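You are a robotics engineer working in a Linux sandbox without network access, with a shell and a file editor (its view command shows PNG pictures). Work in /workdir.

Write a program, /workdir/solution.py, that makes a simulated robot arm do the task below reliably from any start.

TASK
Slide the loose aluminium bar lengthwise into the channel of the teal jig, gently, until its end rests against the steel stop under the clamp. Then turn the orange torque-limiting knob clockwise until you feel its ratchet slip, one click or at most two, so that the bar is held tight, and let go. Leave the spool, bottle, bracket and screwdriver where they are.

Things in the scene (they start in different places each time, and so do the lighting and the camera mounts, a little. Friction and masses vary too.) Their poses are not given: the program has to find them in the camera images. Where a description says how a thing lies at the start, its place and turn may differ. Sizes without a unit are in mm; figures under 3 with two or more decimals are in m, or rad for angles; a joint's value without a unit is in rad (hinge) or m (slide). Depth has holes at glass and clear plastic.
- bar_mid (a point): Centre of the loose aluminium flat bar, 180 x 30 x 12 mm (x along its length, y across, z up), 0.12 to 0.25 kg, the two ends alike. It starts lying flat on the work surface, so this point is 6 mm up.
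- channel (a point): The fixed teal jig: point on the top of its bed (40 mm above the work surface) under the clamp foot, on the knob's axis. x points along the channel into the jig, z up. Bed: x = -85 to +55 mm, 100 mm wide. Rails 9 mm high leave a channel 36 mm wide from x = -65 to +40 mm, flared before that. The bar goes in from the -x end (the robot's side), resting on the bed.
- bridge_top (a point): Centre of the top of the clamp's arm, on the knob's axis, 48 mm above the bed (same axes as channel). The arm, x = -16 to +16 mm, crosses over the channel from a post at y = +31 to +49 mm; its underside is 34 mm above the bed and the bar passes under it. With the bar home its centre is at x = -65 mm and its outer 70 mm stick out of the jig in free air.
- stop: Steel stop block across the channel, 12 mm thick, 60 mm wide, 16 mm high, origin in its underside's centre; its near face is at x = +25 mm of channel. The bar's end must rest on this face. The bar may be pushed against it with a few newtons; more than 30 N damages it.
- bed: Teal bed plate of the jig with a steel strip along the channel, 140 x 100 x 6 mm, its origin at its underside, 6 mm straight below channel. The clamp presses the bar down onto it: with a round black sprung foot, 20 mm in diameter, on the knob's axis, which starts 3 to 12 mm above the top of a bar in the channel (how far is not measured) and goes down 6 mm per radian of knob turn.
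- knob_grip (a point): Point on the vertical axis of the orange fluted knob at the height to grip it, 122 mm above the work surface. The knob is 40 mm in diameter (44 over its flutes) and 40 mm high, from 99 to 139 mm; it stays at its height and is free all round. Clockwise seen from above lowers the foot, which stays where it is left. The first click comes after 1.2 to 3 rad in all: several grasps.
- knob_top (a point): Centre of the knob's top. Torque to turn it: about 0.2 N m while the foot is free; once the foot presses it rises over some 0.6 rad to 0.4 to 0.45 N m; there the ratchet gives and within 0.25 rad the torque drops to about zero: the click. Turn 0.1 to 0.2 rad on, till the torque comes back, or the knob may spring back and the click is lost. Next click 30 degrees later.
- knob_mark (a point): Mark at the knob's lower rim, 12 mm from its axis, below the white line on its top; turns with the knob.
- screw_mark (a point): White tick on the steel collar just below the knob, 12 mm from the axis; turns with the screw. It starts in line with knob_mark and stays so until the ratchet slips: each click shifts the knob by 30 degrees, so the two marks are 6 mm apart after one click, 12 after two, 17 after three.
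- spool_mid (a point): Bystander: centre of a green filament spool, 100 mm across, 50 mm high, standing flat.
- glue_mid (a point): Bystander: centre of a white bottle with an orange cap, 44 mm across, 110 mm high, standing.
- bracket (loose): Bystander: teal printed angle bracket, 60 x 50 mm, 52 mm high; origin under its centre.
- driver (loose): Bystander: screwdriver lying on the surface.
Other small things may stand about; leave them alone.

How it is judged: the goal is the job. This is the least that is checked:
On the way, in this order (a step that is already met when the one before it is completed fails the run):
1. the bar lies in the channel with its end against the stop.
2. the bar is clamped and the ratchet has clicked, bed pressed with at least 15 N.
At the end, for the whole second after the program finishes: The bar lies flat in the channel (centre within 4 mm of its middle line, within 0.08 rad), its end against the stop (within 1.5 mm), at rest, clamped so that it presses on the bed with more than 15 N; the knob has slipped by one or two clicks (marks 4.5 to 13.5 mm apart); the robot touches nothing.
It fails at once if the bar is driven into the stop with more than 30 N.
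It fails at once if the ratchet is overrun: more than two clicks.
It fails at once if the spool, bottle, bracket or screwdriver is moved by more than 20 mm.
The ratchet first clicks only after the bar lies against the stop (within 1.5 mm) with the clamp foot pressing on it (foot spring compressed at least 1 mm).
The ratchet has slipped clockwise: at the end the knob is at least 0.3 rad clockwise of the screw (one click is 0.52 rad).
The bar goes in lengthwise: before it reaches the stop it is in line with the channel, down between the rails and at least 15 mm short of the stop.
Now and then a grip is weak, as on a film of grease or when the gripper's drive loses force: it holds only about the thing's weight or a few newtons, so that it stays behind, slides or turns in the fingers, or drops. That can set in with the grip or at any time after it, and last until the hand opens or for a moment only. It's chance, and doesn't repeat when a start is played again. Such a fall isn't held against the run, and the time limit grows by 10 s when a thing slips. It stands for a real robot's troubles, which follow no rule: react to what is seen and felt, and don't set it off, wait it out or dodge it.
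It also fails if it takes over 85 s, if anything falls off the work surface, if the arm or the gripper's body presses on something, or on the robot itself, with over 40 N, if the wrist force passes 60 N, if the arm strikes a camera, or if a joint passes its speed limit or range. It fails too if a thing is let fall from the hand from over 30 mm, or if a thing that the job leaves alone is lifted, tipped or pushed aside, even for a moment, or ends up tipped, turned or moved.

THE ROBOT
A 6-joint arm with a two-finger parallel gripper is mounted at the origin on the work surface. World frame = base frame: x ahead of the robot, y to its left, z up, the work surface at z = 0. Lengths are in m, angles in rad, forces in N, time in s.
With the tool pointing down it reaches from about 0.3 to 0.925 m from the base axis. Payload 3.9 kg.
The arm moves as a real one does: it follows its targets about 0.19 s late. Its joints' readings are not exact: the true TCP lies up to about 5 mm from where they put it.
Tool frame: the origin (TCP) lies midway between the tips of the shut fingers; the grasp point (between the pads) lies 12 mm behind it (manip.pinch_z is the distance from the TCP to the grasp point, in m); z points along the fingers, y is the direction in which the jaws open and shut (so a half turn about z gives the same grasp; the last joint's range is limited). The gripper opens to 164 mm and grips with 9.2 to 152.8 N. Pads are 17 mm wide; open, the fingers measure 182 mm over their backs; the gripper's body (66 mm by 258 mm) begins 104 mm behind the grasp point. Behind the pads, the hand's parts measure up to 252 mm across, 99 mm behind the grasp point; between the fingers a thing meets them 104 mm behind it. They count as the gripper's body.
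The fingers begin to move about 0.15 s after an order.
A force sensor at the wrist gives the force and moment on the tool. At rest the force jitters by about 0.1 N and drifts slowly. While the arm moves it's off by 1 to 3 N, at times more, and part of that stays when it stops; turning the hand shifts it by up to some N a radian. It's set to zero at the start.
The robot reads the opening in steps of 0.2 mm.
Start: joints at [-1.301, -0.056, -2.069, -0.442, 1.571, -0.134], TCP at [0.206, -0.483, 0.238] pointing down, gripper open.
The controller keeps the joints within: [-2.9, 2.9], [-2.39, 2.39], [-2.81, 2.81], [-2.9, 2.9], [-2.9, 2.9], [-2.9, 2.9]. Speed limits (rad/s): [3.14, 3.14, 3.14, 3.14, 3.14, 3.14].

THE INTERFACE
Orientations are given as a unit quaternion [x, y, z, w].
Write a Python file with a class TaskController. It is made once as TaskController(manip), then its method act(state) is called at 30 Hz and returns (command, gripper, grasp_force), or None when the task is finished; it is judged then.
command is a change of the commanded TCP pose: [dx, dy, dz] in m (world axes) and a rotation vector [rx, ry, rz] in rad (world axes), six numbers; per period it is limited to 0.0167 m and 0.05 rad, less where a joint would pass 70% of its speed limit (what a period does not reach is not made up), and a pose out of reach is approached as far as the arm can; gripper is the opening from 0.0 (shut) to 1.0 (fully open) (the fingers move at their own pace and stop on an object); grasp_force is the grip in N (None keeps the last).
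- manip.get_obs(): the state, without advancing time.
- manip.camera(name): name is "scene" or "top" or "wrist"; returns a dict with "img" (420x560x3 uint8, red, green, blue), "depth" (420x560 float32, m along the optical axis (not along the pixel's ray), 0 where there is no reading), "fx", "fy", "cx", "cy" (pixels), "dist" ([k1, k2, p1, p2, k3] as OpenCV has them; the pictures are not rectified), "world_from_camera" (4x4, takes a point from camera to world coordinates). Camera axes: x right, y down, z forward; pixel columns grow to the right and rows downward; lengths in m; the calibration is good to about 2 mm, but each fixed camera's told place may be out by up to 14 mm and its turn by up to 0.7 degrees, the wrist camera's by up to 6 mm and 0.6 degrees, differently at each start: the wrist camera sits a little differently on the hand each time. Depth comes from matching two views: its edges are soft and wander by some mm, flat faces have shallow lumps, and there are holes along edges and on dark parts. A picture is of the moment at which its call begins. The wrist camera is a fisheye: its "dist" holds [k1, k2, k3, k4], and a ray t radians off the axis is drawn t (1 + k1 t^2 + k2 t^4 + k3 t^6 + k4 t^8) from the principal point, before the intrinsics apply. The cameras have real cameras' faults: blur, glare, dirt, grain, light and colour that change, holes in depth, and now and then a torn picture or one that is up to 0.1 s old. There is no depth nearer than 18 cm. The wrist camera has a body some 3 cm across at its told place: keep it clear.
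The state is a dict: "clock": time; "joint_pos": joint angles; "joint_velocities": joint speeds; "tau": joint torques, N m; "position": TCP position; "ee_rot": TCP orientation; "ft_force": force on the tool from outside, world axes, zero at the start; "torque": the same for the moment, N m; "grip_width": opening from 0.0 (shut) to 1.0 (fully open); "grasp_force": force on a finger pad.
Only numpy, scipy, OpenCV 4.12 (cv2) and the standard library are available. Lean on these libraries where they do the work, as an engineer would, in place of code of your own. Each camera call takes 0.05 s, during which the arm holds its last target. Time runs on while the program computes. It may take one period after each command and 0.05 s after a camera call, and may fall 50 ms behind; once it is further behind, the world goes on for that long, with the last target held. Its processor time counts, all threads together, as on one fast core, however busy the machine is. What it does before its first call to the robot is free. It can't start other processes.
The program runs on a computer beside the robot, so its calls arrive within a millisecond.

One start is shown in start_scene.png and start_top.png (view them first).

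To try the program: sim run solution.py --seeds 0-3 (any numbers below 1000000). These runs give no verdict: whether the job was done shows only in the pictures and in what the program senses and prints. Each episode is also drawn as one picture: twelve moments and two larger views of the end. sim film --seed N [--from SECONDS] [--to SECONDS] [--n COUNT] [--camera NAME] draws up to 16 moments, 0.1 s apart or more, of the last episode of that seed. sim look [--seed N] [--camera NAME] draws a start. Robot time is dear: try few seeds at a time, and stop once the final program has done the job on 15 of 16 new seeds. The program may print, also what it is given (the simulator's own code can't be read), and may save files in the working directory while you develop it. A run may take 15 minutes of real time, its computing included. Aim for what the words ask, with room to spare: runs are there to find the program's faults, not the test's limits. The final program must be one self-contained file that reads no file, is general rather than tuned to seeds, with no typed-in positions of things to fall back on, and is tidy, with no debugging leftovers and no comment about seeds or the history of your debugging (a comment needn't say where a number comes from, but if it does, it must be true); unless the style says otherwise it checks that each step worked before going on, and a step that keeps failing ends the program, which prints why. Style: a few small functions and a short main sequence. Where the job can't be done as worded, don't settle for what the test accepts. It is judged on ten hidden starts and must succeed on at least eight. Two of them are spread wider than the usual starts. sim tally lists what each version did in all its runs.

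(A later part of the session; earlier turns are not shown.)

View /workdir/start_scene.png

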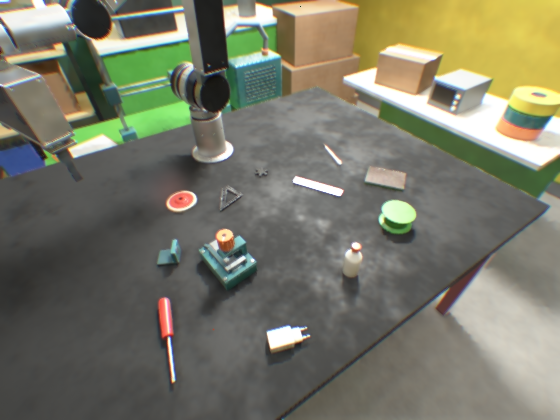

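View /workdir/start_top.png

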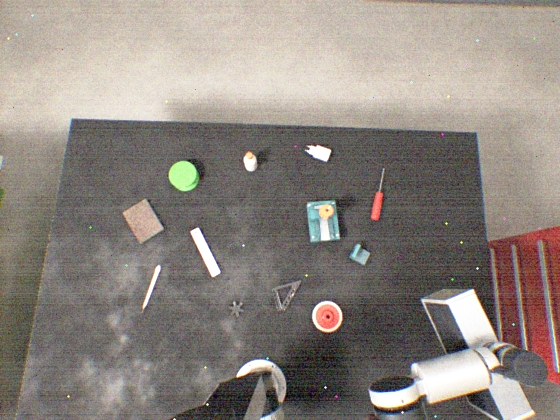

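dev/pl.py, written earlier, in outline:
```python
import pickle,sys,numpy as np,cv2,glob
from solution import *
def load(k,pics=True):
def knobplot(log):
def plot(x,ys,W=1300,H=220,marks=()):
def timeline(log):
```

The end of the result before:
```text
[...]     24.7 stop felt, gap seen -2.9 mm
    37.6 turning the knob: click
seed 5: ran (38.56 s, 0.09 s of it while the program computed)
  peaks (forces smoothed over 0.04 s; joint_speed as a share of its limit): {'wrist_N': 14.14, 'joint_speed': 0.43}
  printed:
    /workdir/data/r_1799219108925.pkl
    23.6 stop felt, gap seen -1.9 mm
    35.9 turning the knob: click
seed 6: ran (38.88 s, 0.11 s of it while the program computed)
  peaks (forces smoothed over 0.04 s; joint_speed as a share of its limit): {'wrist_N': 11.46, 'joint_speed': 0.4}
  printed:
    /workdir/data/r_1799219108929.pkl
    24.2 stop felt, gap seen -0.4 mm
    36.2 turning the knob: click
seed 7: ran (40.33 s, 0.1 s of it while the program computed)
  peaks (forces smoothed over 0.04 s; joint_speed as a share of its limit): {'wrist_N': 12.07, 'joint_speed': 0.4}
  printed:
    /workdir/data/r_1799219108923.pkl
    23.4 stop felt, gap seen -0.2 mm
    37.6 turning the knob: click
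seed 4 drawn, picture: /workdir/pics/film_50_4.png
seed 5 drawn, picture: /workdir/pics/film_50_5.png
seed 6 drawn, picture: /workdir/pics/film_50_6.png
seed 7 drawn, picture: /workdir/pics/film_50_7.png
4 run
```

```bash
cd /workdir/dev; cat > t4.py <<'E'
from pl import *
ims=[];im2=[]
for k in sys.argv[1:]:
    l,p=load(k,False);ims.append(knobplot(l)[:370])
    s=[x for x in l if 'slide' in x['tag'] or 'seat' in x['tag'] and 'let_go' not in x['tag'] and 'view_gap' not in x['tag']]
    A=lambda k:np.array([x[k] for x in s]);im2.append(plot(A('clock'),dict(zip('xyz',A('ft_force').T)),W=650,H=370))
    f=[x for x in s if 'feel' in x['tag']];print(k,'creep',norm(f[-1]['position']-f[0]['position'])*1e3,'dz',(s[-1]['position']-s[0]['position'])[2]*1e3)
cv2.imwrite('../pics/p.png',np.hstack([np.vstack(ims),np.vstack(im2)]))
E
python3 t4.py 108932 108925 108929 108923
```

View /workdir/pics/p.png

View /workdir/pics/film_50_4.png

```text
108932 creep 3.9780095901135772 dz -0.45188550687334794
108925 creep 4.10705883591504 dz 0.5025806663935539
108929 creep 3.1755587053493524 dz -0.4492760369272514
108923 creep 3.3933329441610387 dz -0.43687834407575565
```

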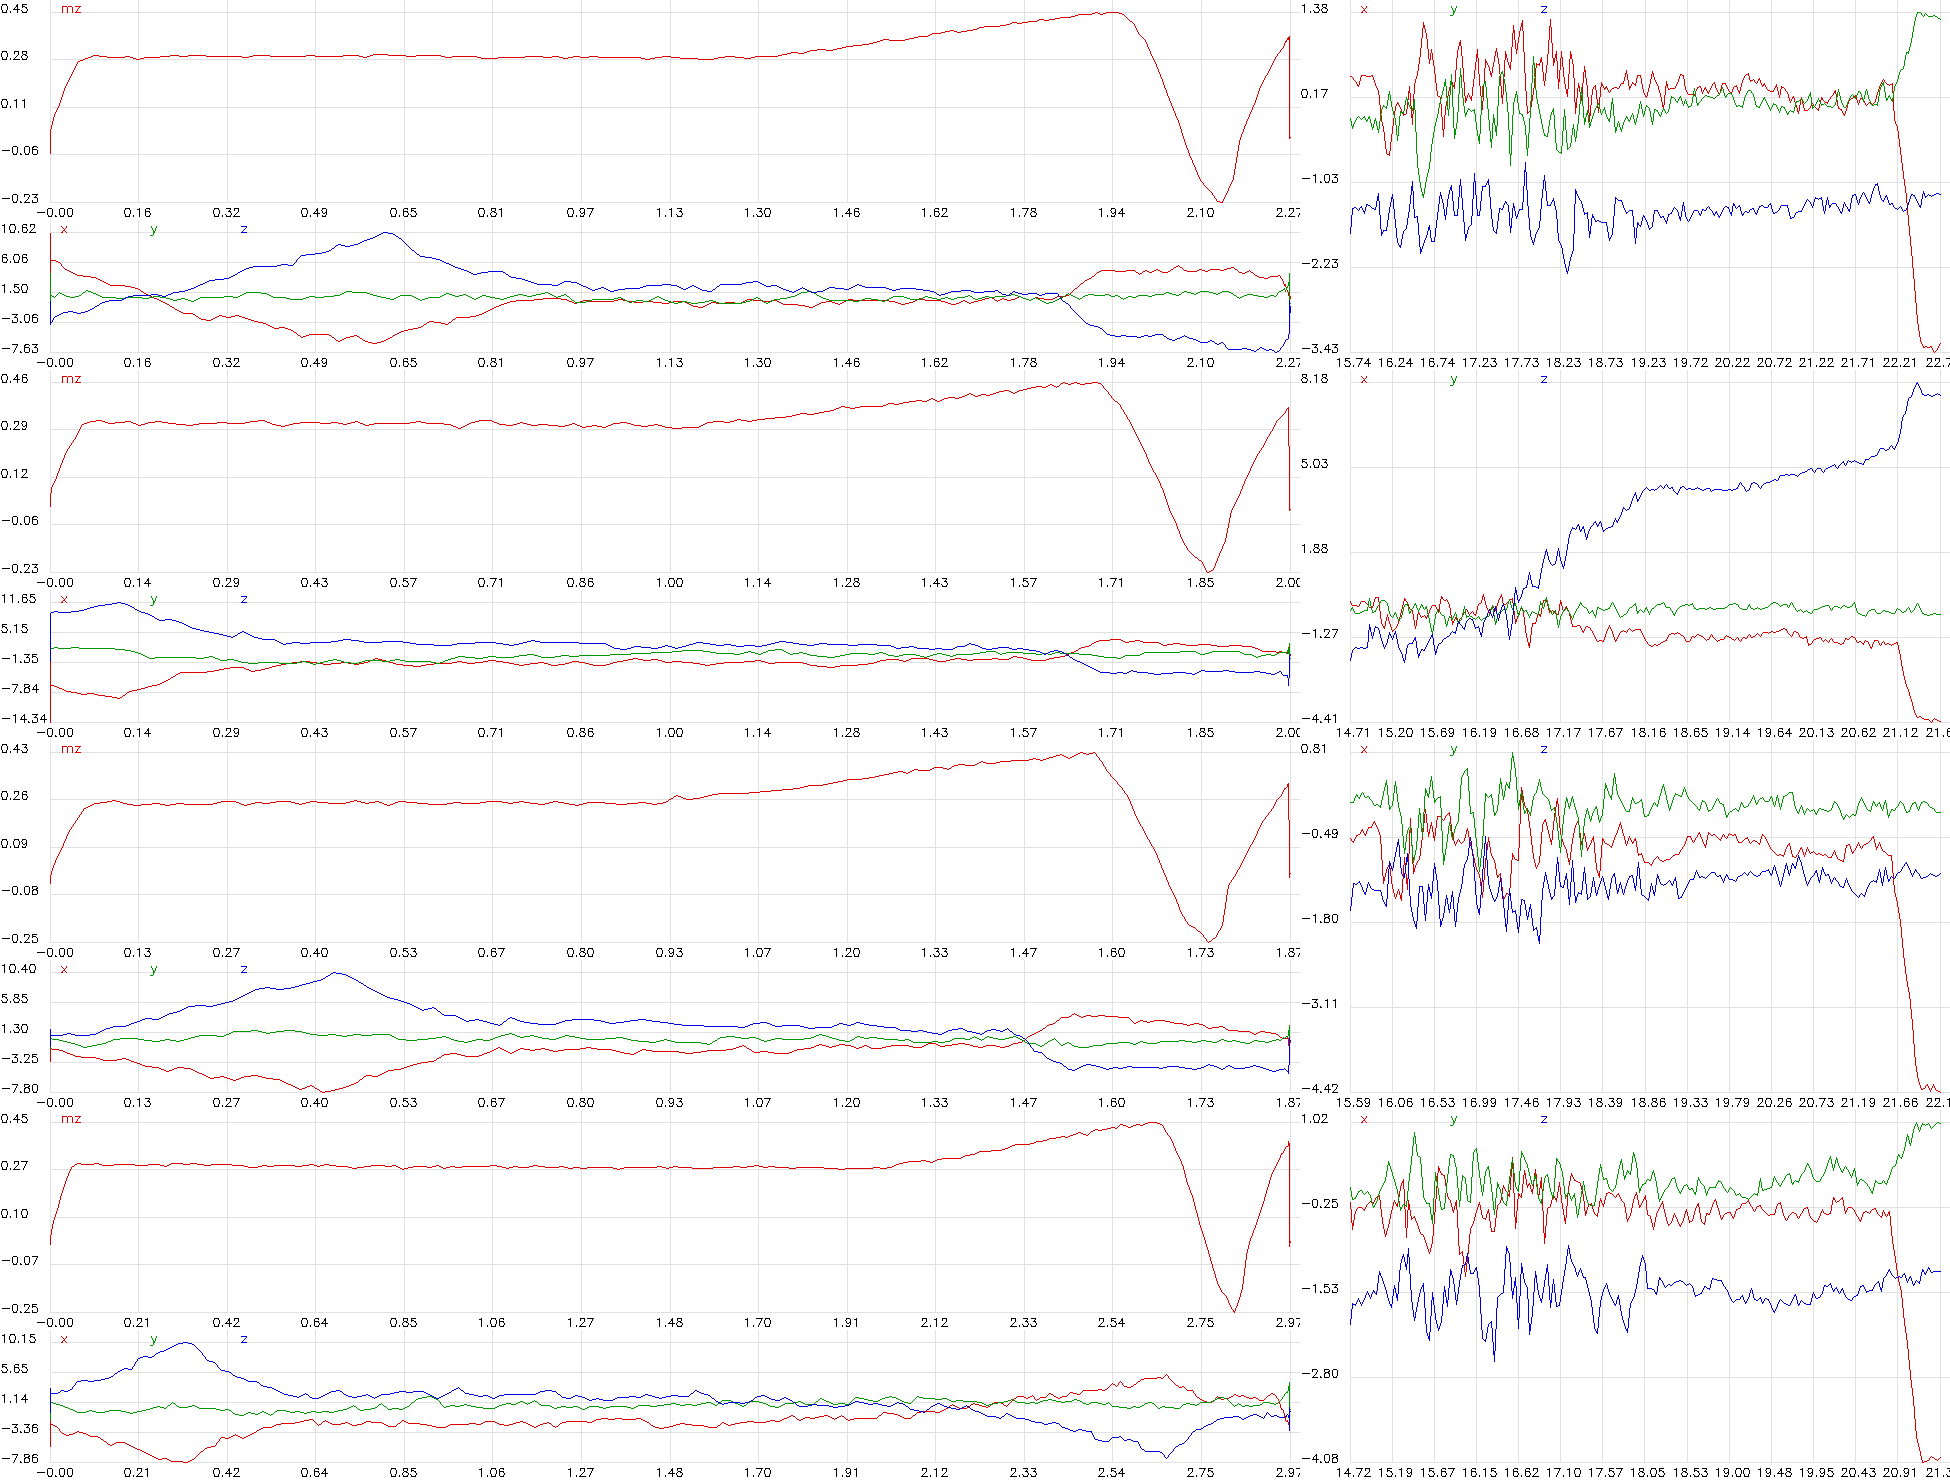

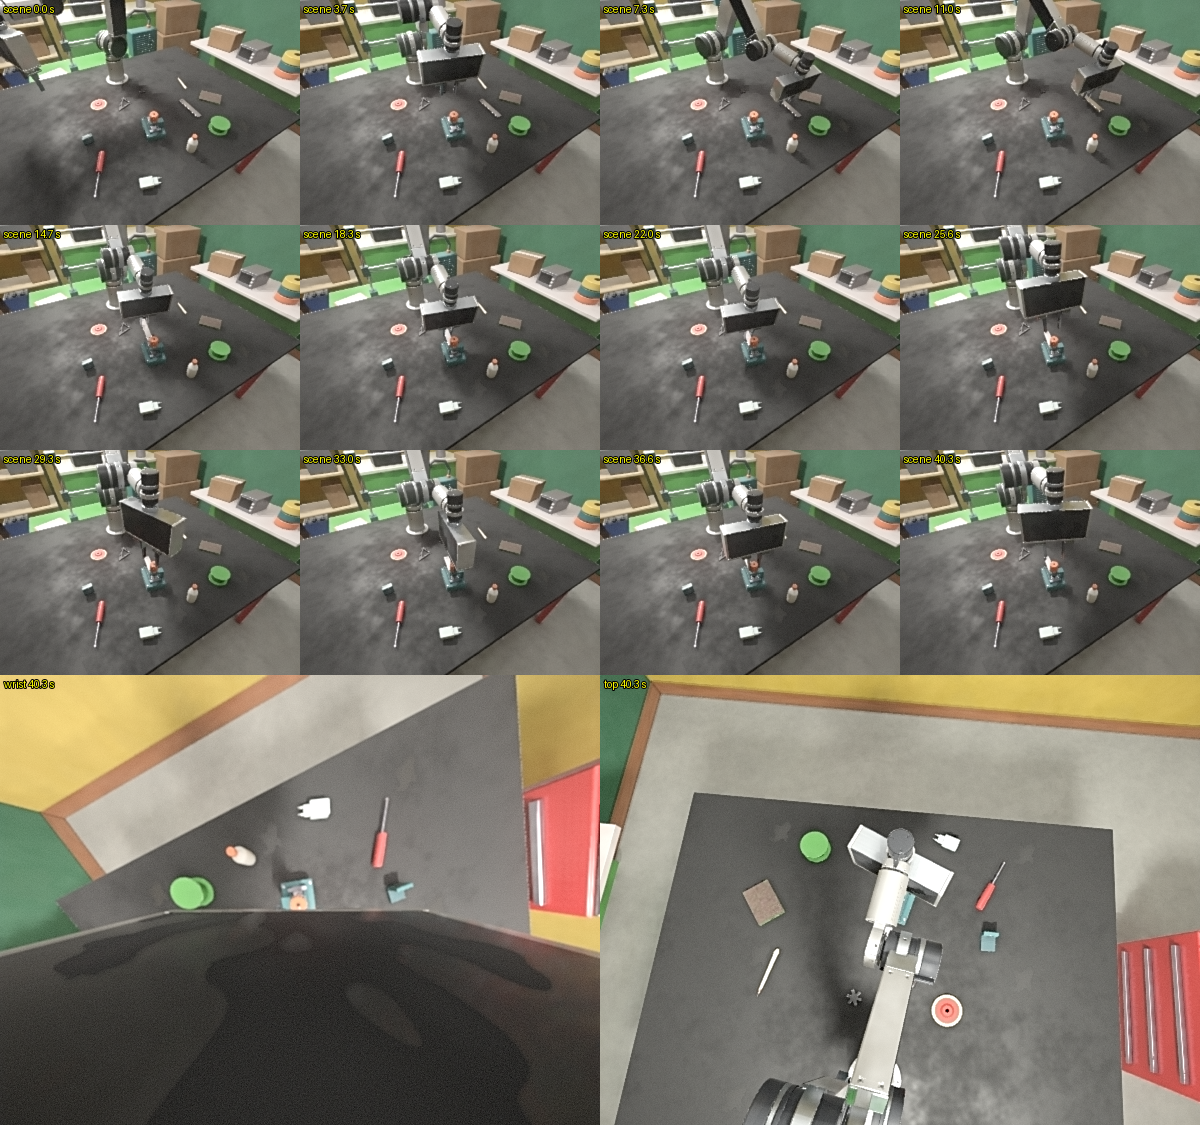

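```bash
cd /workdir/dev; cat > t3.py <<'E'
from pl import *
class M:
    def __init__(s,p): s.p=list(p)
    def camera(s,n): return s.p.pop(0)[2]
def H(st): return pose_from(st['position'],Rotation.from_quat(st['ee_rot'])*UPRIGHT)
for k in sys.argv[1:]:
    log,pics=load(k);print(k)
    P,tz=levelled(*scan(M(pics[3:]),'wrist'));j=find_jig(P)
    x,y,z=within(j,P).T;print(' table',tz*1e3,'bed',np.array([np.median(z[(abs(x-a)<.008)&(abs(y)<.01)&(abs(z-.04)<.004)])*1e3 for a in(-.075,-.055,-.035)]))
    P,tb=levelled(*scan(M(pics[6:]),'wrist'));b=find_bar(P[norm(P[:,:2]-pics[6][1]['position'][:2],axis=1)<.2],j)
    g=[l for l in log if 'pick' in l['tag']][-1]; t=[l for l in log if 'feel' in l['tag'] and 'pick' in l['tag']][-1]
    tf=[l['clock'] for l in log if 'lower_into_mouth' in l['tag']][0]
    i=[n for n,p in enumerate(pics) if p[1]['clock']>tf+.2][0]
    P,tm=levelled(*scan(M(pics[i:]),'wrist'));h=H(pics[i][1]);floor=t['position'][2]-.0022
    held=inv(shifted(H(g),z=-floor))@b; exp=shifted(h@held,z=-(tm+floor-tb));m=find_held_bar(P,exp)
    print(' table',tb*1e3,tm*1e3,'floor',floor*1e3,'held-exp',within(exp,m[:3,3])*1e3,difference(exp,m)[3:]*1e3)
    x,y,z=within(exp,P).T
    print(' prof',np.array([np.median(z[(abs(x-a)<.005)&(abs(y)<.01)&(abs(z-.012)<.008)])*1e3-12 for a in np.arange(-.04,.07,.01)]))
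    s=[l for l in log if 'slide' in l['tag'] or 'feel' in l['tag'] and 'seat' in l['tag']]
    for l in s[::25]: print('  ',within(j,l['position'])*1e3,l['ft_force'],l['torque'],l['grasp_force'].__round__(1))
E
python3 t3.py 108925 108932 108929 108923
```

```text
108925
 table -1.155203506499669 bed [40.38 40.25 40.65]
 table -1.3069002721645684 -1.3815858483376409 floor 1.8855161240904557 held-exp [-0.01  0.56 -0.78] [ 2.09 14.11  3.14]
 prof [-0.04 -0.34 -0.6  -0.65 -0.83 -1.   -1.06 -1.22 -1.31 -1.47 -1.51 -1.81]
   [-211.64   -1.11   47.91] [ 0.04 -0.3  -2.14] [-0.11 -0.67  0.01] 60.0
   [-198.08   -1.3    47.75] [-0.55 -0.05 -1.71] [-0.12 -0.66  0.02] 11.0
   [-164.75   -1.14   47.81] [-0.11 -0.11 -0.56] [-0.1  -0.6   0.01] 11.0
   [-134.01   -1.16   47.93] [-0.31 -0.27  1.28] [-0.05 -0.37  0.  ] 11.0
   [-122.08   -1.16   48.17] [-0.98 -0.01  4.09] [-0.02 -0.1   0.01] 11.0
   [-118.9    -1.13   48.49] [-1.4  -0.24  4.25] [-0.01 -0.06  0.01] 11.0
   [-117.77   -1.13   48.52] [-1.05 -0.02  4.52] [ 0.01 -0.03  0.01] 11.0
   [-116.09   -1.14   48.53] [-1.35 -0.17  5.28] [0.02 0.06 0.01] 11.0
108932
 table -2.232928600999773 bed [40.27 40.67 40.57]
 table -2.1378284405596526 -2.749517191029449 floor 2.1742461233064154 held-exp [-0.01  0.02 -0.98] [ 3.29 13.54 10.03]
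 prof [-0.39 -0.47 -0.63 -0.96 -0.94 -1.22 -1.23 -1.39 -1.47 -1.66 -1.73 -2.05]
   [-211.57   -0.83   47.91] [ 0.47 -0.13 -1.76] [-0.15 -0.65  0.  ] 60.0
   [-198.     -0.85   47.75] [ 0.79 -1.08 -2.03] [-0.13 -0.65 -0.  ] 11.0
   [-164.71   -0.84   47.79] [ 0.47 -0.54 -1.48] [-0.14 -0.66  0.01] 11.0
   [-134.02   -0.84   47.79] [ 0.81 -0.62 -1.93] [-0.15 -0.67  0.01] 11.0
   [-122.08   -0.84   47.78] [ 0.37 -0.06 -1.43] [-0.15 -0.66  0.  ] 11.0
   [-118.85   -0.84   47.79] [ 0.22  0.15 -1.41] [-0.14 -0.65  0.  ] 11.0
   [-117.73   -0.83   47.79] [ 0.25  0.08 -1.48] [-0.13 -0.66 -0.  ] 11.0
   [-116.07   -0.84   47.79] [-0.09  0.03 -1.32] [-0.14 -0.64 -0.  ] 11.0
   [-114.88   -0.85   47.53] [-2.48  1.23 -1.22] [ 0.1   0.1  -0.01] 11.0
108929
 table 7.358965484173474 bed [40.13 40.44 40.09]
 table 7.266774722666791 6.716210211536511 floor 1.8798436850374343 held-exp [-0.01 -0.3  -1.3 ] [ 1.45 12.71 14.57]
 prof [-0.71 -0.84 -1.05 -1.15 -1.37 -1.46 -1.58 -1.62 -1.8  -1.9  -2.03 -2.16]
   [-211.65    0.19   48.01] [-0.51  0.03 -1.62] [-0.07 -0.64 -0.02] 60.0
   [-198.13    0.03   47.83] [-0.08  0.24 -1.78] [-0.05 -0.66 -0.01] 11.0
   [-164.8     0.16   47.88] [-1.06  0.4  -1.11] [-0.05 -0.65 -0.01] 11.0
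   [-134.09    0.16   47.88] [-0.32 -0.05 -1.5 ] [-0.05 -0.67 -0.01] 11.0
   [-122.13    0.16   47.87] [-0.93 -0.04 -1.21] [-0.05 -0.66 -0.02] 11.0
   [-118.9     0.17   47.88] [-0.52 -0.19 -1.07] [-0.06 -0.65 -0.  ] 11.0
   [-117.78    0.17   47.88] [-0.66 -0.   -0.9 ] [-0.06 -0.65 -0.01] 11.0
   [-116.11    0.16   47.88] [-0.68 -0.03 -1.2 ] [-0.06 -0.65 -0.01] 11.0
108923
 table 3.3350894439480583 bed [40.25 40.53 40.46]
 table 3.351569544471078 2.9365504450483693 floor 1.766697734461377 held-exp [ 0.02  1.71 -0.91] [  2.19  12.34 -20.29]
 prof [-0.53 -0.59 -0.65 -0.74 -0.87 -1.08 -1.19 -1.21 -1.3  -1.46 -1.53 -1.66]
   [-211.54   -3.46   47.73] [-0.19  0.03 -2.01] [-0.08 -0.66  0.  ] 59.9
   [-197.96   -3.5    47.59] [-0.68 -0.09 -1.4 ] [-0.07 -0.67  0.01] 11.0
   [-164.69   -3.49   47.62] [-0.24  0.11 -1.61] [-0.07 -0.66  0.01] 11.0
   [-134.02   -3.48   47.61] [ 0.26 -0.15 -1.07] [-0.07 -0.68  0.  ] 11.0
   [-122.07   -3.47   47.61] [-0.09  0.09 -1.12] [-0.07 -0.66  0.01] 11.0
   [-118.85   -3.47   47.61] [-0.29  0.15 -1.36] [-0.07 -0.66  0.  ] 11.0
   [-117.74   -3.47   47.61] [-0.33  0.09 -1.65] [-0.08 -0.66  0.01] 11.0
   [-116.07   -3.47   47.61] [-0.32  0.11 -1.54] [-0.06 -0.67  0.  ] 11.0
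```

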